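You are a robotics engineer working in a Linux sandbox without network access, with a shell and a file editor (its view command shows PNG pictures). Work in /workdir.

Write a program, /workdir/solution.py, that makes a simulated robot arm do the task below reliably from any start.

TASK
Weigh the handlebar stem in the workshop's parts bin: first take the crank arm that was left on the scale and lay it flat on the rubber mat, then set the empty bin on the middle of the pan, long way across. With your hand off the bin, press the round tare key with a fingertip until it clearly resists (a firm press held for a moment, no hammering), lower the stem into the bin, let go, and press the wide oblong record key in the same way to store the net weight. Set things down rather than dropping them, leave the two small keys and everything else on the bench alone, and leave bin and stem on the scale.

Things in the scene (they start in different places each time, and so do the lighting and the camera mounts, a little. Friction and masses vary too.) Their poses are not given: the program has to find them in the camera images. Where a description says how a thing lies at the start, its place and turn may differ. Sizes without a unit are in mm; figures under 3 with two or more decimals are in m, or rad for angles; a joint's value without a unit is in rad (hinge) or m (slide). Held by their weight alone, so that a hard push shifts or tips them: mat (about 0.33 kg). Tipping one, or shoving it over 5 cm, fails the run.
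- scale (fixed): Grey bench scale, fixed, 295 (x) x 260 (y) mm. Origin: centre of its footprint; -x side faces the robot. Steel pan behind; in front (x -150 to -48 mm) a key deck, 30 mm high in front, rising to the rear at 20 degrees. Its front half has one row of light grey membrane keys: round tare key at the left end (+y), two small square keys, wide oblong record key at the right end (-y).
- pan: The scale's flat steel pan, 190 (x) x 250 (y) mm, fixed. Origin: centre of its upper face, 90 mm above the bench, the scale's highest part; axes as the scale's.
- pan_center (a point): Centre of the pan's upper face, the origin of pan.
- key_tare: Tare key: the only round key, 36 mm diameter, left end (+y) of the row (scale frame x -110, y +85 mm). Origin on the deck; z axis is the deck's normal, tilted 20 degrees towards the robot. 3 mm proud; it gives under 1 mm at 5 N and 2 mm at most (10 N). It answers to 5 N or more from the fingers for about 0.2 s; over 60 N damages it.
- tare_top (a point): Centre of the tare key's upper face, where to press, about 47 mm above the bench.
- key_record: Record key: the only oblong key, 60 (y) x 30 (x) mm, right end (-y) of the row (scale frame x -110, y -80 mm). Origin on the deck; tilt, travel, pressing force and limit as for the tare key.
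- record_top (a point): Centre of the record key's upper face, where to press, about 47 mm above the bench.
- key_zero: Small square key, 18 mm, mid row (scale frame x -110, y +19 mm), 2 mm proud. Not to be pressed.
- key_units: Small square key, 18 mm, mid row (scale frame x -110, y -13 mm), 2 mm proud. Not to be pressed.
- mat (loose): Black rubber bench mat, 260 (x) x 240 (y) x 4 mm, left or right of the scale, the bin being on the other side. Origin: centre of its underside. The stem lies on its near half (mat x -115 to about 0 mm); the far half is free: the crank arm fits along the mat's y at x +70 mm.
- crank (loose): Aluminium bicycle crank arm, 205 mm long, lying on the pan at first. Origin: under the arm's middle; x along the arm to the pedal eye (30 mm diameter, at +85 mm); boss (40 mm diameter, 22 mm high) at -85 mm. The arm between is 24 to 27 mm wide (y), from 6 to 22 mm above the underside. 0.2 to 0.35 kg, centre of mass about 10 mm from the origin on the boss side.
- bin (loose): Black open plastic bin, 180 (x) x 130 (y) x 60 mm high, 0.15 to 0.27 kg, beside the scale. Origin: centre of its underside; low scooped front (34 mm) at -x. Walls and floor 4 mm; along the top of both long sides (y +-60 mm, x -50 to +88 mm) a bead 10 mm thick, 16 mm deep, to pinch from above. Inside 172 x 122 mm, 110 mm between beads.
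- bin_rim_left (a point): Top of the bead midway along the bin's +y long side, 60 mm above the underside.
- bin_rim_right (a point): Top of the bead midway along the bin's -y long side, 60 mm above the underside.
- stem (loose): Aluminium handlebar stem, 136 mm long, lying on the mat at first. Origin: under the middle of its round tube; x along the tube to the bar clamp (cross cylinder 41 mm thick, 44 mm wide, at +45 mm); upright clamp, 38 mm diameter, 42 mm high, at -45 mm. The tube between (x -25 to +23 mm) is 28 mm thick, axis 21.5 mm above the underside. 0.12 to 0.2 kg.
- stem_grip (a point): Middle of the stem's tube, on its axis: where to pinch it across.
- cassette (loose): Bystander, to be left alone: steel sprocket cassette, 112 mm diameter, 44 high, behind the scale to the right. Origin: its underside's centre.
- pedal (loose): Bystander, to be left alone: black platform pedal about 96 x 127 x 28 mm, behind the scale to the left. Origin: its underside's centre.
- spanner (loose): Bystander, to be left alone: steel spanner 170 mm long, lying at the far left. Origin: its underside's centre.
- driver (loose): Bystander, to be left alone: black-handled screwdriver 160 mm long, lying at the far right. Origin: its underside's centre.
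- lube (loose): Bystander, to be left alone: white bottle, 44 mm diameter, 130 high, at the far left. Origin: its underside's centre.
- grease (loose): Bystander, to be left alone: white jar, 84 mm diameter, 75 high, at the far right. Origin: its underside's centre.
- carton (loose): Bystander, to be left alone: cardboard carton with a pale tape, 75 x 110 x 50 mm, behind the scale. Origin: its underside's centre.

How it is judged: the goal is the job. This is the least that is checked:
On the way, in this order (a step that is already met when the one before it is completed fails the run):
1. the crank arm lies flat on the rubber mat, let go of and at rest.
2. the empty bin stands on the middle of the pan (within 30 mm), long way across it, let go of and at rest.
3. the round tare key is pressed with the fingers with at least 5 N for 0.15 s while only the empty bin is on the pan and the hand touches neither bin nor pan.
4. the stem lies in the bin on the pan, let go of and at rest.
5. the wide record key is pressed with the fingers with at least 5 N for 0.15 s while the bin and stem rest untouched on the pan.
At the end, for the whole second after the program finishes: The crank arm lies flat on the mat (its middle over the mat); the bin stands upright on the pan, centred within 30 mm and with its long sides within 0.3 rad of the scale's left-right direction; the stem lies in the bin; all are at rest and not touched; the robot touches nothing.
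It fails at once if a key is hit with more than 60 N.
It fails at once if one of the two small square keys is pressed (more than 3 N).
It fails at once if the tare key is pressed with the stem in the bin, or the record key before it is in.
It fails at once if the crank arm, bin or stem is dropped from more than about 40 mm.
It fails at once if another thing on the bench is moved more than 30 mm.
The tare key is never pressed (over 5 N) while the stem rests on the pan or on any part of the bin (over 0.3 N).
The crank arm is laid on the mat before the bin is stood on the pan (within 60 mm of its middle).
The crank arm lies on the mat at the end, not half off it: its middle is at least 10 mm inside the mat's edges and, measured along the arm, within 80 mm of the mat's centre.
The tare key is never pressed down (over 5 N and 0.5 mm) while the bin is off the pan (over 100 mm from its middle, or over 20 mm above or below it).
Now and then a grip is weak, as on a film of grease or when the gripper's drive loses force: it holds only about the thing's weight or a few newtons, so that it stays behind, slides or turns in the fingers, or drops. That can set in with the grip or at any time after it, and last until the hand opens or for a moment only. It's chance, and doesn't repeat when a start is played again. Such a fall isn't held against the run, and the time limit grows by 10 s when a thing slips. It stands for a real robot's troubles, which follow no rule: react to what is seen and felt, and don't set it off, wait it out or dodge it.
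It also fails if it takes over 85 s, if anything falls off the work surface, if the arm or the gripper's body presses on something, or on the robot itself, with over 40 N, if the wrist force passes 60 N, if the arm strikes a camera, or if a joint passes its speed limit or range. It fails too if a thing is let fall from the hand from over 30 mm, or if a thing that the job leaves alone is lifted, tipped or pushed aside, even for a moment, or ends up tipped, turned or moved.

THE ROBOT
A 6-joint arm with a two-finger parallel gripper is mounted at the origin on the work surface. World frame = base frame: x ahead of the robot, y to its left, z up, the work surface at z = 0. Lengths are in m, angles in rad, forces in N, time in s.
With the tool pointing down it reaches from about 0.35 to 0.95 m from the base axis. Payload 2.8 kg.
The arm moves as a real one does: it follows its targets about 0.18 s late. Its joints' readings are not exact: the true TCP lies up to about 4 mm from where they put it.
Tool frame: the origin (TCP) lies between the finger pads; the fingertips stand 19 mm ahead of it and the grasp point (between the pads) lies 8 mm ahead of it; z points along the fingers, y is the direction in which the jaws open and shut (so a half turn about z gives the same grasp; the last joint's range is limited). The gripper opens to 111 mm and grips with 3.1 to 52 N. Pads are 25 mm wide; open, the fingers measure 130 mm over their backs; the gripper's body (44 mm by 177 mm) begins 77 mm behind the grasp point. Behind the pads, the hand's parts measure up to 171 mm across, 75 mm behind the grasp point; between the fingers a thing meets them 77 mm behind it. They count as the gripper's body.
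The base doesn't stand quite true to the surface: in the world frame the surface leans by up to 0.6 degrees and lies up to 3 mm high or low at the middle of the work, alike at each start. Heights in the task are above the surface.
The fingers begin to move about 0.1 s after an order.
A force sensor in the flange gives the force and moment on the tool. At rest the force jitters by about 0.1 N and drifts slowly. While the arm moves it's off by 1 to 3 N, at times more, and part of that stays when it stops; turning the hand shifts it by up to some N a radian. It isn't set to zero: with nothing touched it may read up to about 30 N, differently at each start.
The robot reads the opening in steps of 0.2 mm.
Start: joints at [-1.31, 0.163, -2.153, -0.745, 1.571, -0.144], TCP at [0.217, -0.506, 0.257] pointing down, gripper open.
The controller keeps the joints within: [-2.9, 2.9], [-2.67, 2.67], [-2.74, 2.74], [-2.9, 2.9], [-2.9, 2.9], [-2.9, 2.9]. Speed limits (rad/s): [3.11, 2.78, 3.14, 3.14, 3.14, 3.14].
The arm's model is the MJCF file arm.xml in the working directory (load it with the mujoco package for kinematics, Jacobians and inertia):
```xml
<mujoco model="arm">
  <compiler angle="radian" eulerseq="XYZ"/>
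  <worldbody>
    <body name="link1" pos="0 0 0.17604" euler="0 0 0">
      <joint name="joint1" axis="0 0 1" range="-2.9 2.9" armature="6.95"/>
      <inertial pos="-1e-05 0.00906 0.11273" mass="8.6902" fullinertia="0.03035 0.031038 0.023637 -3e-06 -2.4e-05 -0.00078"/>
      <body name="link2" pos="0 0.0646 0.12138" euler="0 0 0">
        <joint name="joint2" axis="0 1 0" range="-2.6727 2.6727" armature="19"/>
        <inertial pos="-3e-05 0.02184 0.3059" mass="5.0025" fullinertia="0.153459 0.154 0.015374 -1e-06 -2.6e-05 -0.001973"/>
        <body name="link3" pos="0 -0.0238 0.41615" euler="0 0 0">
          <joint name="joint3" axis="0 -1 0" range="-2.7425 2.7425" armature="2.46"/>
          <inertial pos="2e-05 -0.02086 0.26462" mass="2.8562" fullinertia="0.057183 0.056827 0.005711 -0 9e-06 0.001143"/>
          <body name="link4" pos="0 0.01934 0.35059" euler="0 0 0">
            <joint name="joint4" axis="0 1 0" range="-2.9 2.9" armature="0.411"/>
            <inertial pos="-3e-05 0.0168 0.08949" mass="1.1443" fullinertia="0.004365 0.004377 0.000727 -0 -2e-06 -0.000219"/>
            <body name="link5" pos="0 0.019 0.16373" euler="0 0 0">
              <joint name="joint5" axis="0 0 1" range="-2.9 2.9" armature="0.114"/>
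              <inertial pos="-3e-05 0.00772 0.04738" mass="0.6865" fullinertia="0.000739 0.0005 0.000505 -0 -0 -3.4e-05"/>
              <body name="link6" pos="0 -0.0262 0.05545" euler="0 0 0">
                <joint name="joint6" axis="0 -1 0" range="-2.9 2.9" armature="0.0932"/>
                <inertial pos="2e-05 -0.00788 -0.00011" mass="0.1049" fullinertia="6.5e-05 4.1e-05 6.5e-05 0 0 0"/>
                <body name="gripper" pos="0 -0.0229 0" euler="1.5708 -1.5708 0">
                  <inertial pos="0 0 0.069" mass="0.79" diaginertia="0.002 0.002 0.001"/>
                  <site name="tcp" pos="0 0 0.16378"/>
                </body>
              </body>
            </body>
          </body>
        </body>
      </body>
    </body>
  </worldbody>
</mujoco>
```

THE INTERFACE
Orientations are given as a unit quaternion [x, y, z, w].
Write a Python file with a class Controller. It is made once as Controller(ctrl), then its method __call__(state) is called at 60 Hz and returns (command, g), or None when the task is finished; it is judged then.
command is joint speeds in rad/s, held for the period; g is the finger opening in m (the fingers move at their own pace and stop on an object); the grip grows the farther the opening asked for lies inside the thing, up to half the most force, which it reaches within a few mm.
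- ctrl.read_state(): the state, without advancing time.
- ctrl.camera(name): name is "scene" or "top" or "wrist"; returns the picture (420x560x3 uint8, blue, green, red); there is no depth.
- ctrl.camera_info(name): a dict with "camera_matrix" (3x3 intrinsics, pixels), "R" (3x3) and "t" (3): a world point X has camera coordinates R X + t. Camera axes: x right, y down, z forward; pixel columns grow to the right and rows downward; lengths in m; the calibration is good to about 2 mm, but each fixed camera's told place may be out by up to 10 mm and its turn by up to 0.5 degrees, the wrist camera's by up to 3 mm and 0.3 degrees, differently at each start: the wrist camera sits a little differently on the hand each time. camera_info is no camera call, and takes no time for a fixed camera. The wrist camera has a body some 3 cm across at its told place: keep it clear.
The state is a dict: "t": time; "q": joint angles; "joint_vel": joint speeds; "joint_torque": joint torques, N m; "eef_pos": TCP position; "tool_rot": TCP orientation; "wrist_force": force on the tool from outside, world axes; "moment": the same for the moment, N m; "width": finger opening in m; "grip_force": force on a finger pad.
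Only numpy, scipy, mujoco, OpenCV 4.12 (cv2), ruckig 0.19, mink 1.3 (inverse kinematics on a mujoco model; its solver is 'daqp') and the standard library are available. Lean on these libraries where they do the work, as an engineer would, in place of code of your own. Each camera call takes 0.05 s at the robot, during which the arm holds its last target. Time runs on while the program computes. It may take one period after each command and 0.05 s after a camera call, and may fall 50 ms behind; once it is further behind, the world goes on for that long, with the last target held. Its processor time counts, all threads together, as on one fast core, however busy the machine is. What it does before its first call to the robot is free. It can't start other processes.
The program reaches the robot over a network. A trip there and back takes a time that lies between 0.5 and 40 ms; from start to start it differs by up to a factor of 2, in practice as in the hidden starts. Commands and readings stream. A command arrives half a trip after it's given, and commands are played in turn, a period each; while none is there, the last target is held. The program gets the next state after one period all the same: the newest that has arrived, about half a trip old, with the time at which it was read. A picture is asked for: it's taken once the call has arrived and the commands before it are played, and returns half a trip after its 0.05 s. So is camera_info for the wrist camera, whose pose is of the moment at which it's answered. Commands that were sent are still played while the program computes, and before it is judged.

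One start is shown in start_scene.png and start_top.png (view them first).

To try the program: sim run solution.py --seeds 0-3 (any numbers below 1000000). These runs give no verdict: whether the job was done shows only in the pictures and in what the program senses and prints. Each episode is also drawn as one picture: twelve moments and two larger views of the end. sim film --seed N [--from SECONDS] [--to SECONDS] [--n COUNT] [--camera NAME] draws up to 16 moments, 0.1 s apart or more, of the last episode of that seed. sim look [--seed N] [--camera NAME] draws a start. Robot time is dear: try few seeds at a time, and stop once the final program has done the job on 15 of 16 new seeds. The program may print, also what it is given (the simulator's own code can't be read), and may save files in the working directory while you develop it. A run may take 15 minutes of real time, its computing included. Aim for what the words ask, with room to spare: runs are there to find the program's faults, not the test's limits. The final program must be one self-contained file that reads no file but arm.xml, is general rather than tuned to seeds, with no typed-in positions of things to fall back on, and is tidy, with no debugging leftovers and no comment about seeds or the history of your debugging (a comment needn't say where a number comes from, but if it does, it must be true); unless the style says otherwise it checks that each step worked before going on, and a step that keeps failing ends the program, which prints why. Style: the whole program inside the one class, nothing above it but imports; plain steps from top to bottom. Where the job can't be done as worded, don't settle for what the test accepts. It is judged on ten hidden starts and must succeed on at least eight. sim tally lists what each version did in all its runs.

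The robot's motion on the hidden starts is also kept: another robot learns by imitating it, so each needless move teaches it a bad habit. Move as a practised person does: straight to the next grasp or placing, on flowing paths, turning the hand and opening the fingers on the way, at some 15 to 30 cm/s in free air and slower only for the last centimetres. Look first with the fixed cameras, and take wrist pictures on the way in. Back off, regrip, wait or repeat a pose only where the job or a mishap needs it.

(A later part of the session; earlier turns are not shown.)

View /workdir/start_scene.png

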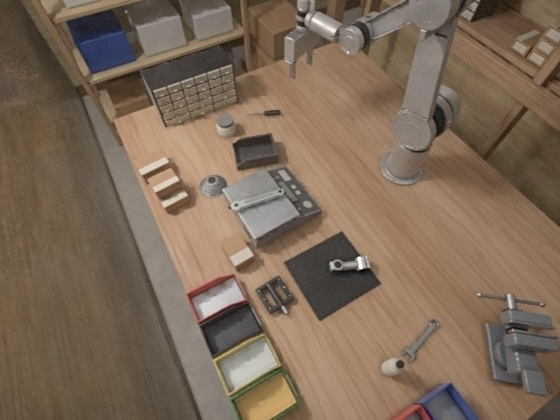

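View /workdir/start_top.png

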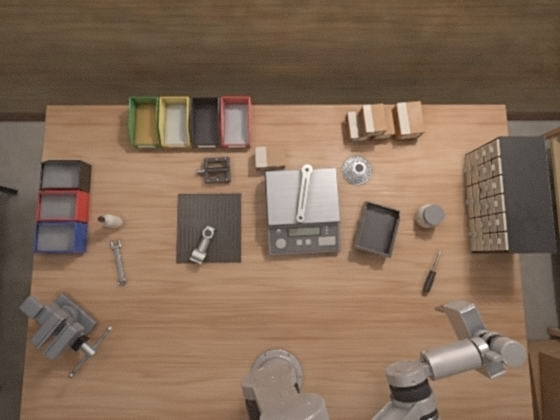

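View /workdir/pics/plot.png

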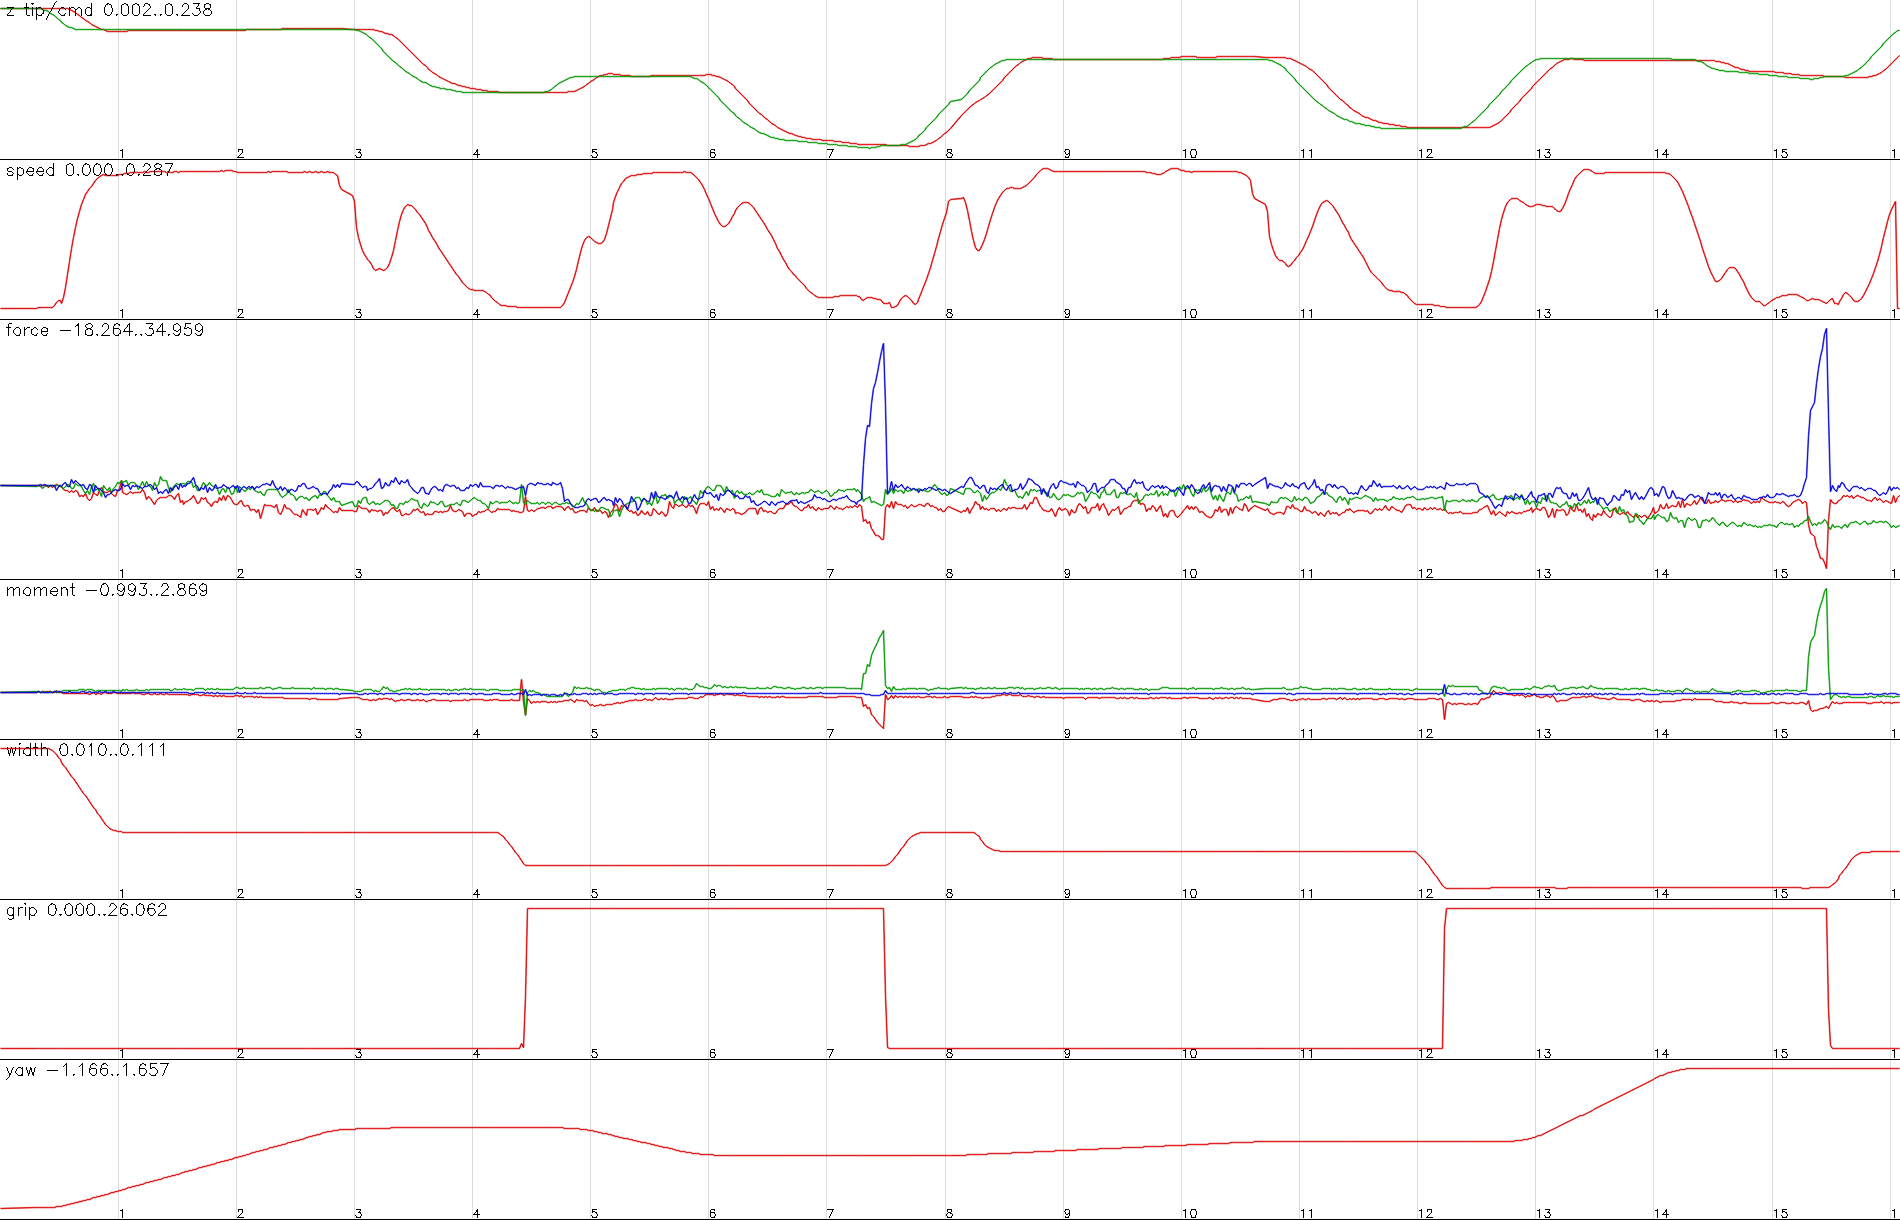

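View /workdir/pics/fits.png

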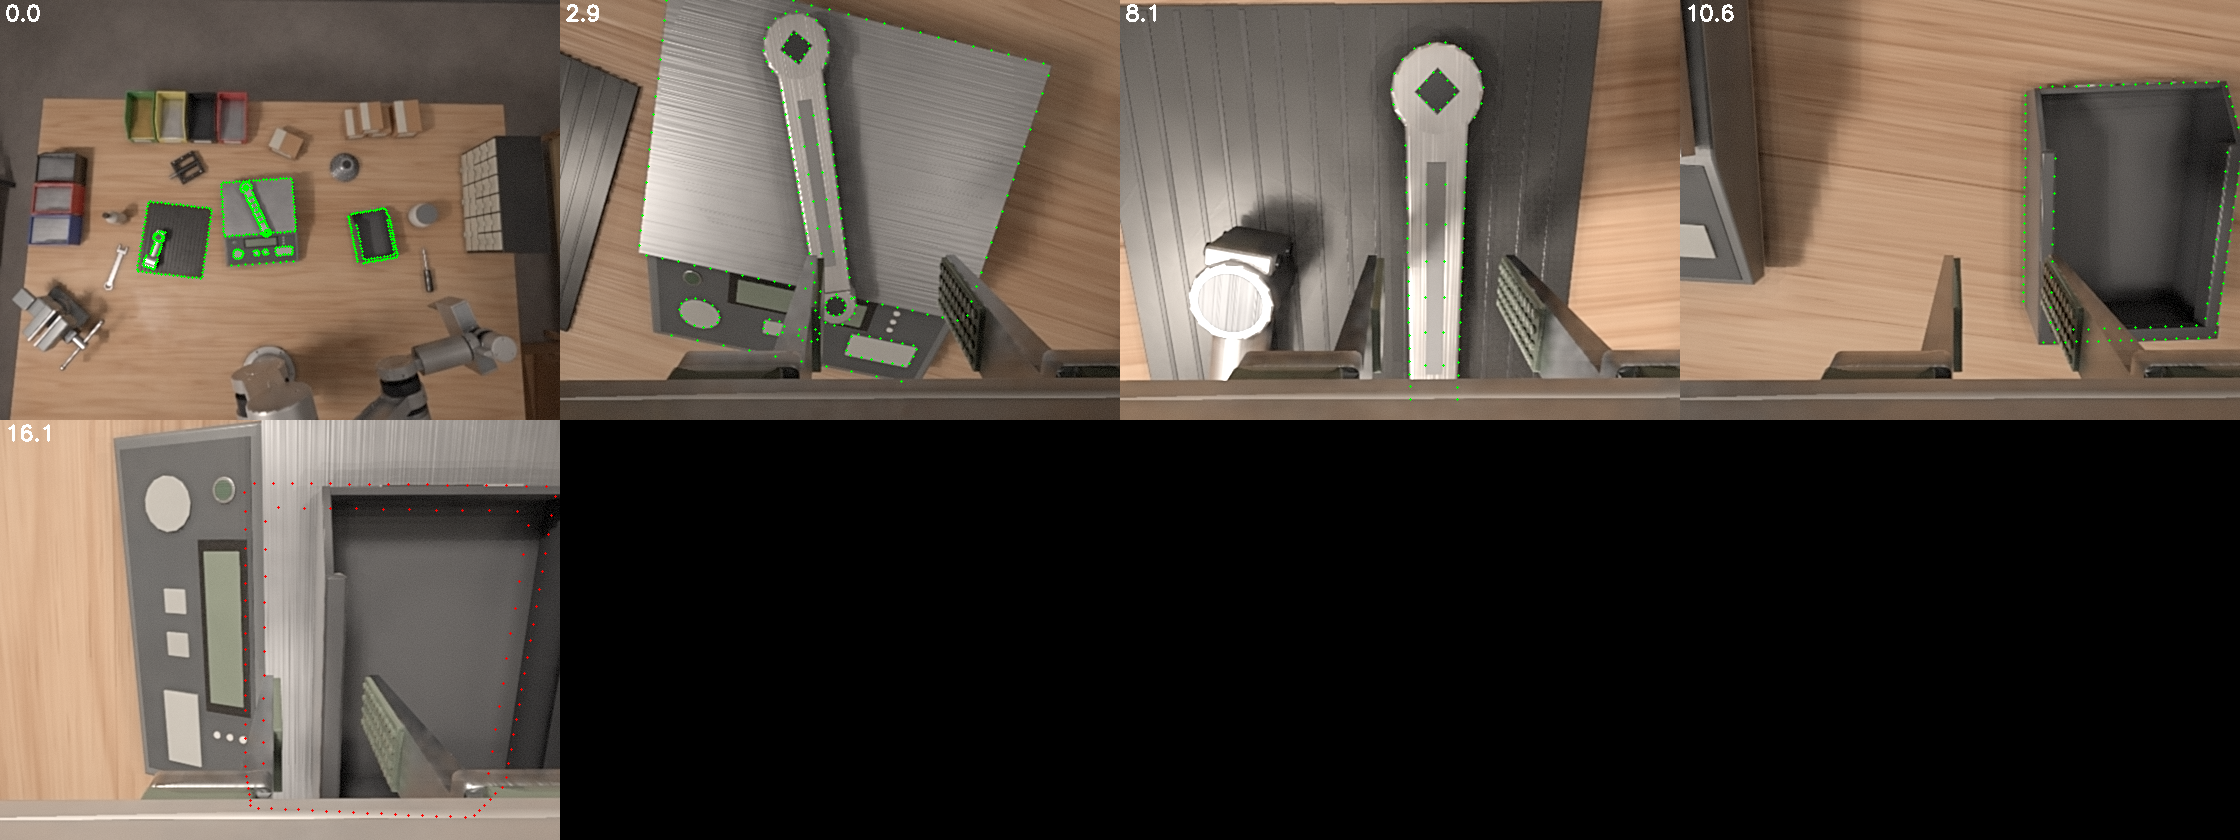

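```bash
cd /workdir; python - <<'E'
import pickle,numpy as np
from scipy.spatial.transform import Rotation as Ro
np.set_printoptions(precision=4,suppress=True,linewidth=200)
P,L=pickle.load(open('data/r0.pkl','rb'))
for p in P[1:]:
    f=lambda s:s['eef_pos']+Ro.from_quat(s['tool_rot']).apply([.0684,-.017,-.1435])
    a,b=f(p['st']),f(p['after']); c=-p['info']['R'].T@p['info']['t']; dt=p['after']['t']-p['st']['t']
    print(p['st']['t'],dt,(c-a)@(b-a)/((b-a)@(b-a))*dt, L[np.searchsorted(L[:,0],p['st']['t'])-1:,0][:5]-p['st']['t'])
print(L[(L[:,0]>7.2)&(L[:,0]<7.6)][:,[0,3,6,9,13,14]])
E
```

```text
2.8917 0.07499999999999973 0.009084398647856592 [-0.0167  0.      0.0916  0.1083  0.125 ]
8.05 0.07499999999999929 0.00800011237737773 [-0.0167  0.      0.0917  0.1083  0.125 ]
10.625 0.07499999999999929 0.008821952090381734 [-0.0167  0.      0.0917  0.1083  0.125 ]
16.0833 0.06669999999999732 0.00838114155280652 [-0.0166  0.    ]
[[  7.2167   0.0101   0.0049 -15.6512   0.0256  25.8846]
 [  7.2333   0.0096   0.0046 -15.7603   0.0256  25.8845]
 [  7.25     0.0092   0.0043 -16.4797   0.0256  25.8847]
 [  7.2667   0.0088   0.0039 -15.7655   0.0256  25.8842]
 [  7.2833   0.0084   0.0036 -15.6397   0.0256  25.8847]
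 [  7.3      0.008    0.0033 -15.4005   0.0256  25.8858]
 [  7.3167   0.0077   0.0029  -7.4702   0.0256  25.9157]
 [  7.3333   0.0077   0.0026  -1.6874   0.0256  25.9148]
 [  7.35     0.0077   0.0024   1.0427   0.0256  25.9313]
 [  7.3667   0.0077   0.0024   0.7823   0.0256  25.938 ]
 [  7.3833   0.0077   0.0026   5.9279   0.0256  25.963 ]
 [  7.4      0.0077   0.0031   9.3035   0.0256  25.9809]
 [  7.4167   0.0077   0.0038  10.5196   0.0256  25.9937]
 [  7.4333   0.0076   0.0046  12.8601   0.0256  26.0078]
 [  7.45     0.0076   0.0054  15.2015   0.0256  26.022 ]
 [  7.4667   0.0076   0.0061  17.427    0.0256  26.0351]
 [  7.4833   0.0076   0.0067  19.3066   0.0256  26.0461]
 [  7.5      0.0076   0.007    5.8057   0.0258   9.8326]
 [  7.5167   0.0071   0.0072 -13.9485   0.0265   0.0355]
 [  7.5333   0.007    0.0072 -13.3543   0.0276   0.    ]
 [  7.55     0.007    0.0072 -11.3082   0.0289   0.    ]
 [  7.5667   0.0069   0.0072 -13.4261   0.0304   0.    ]
 [  7.5833   0.007    0.0072 -12.0326   0.0322   0.    ]]
```

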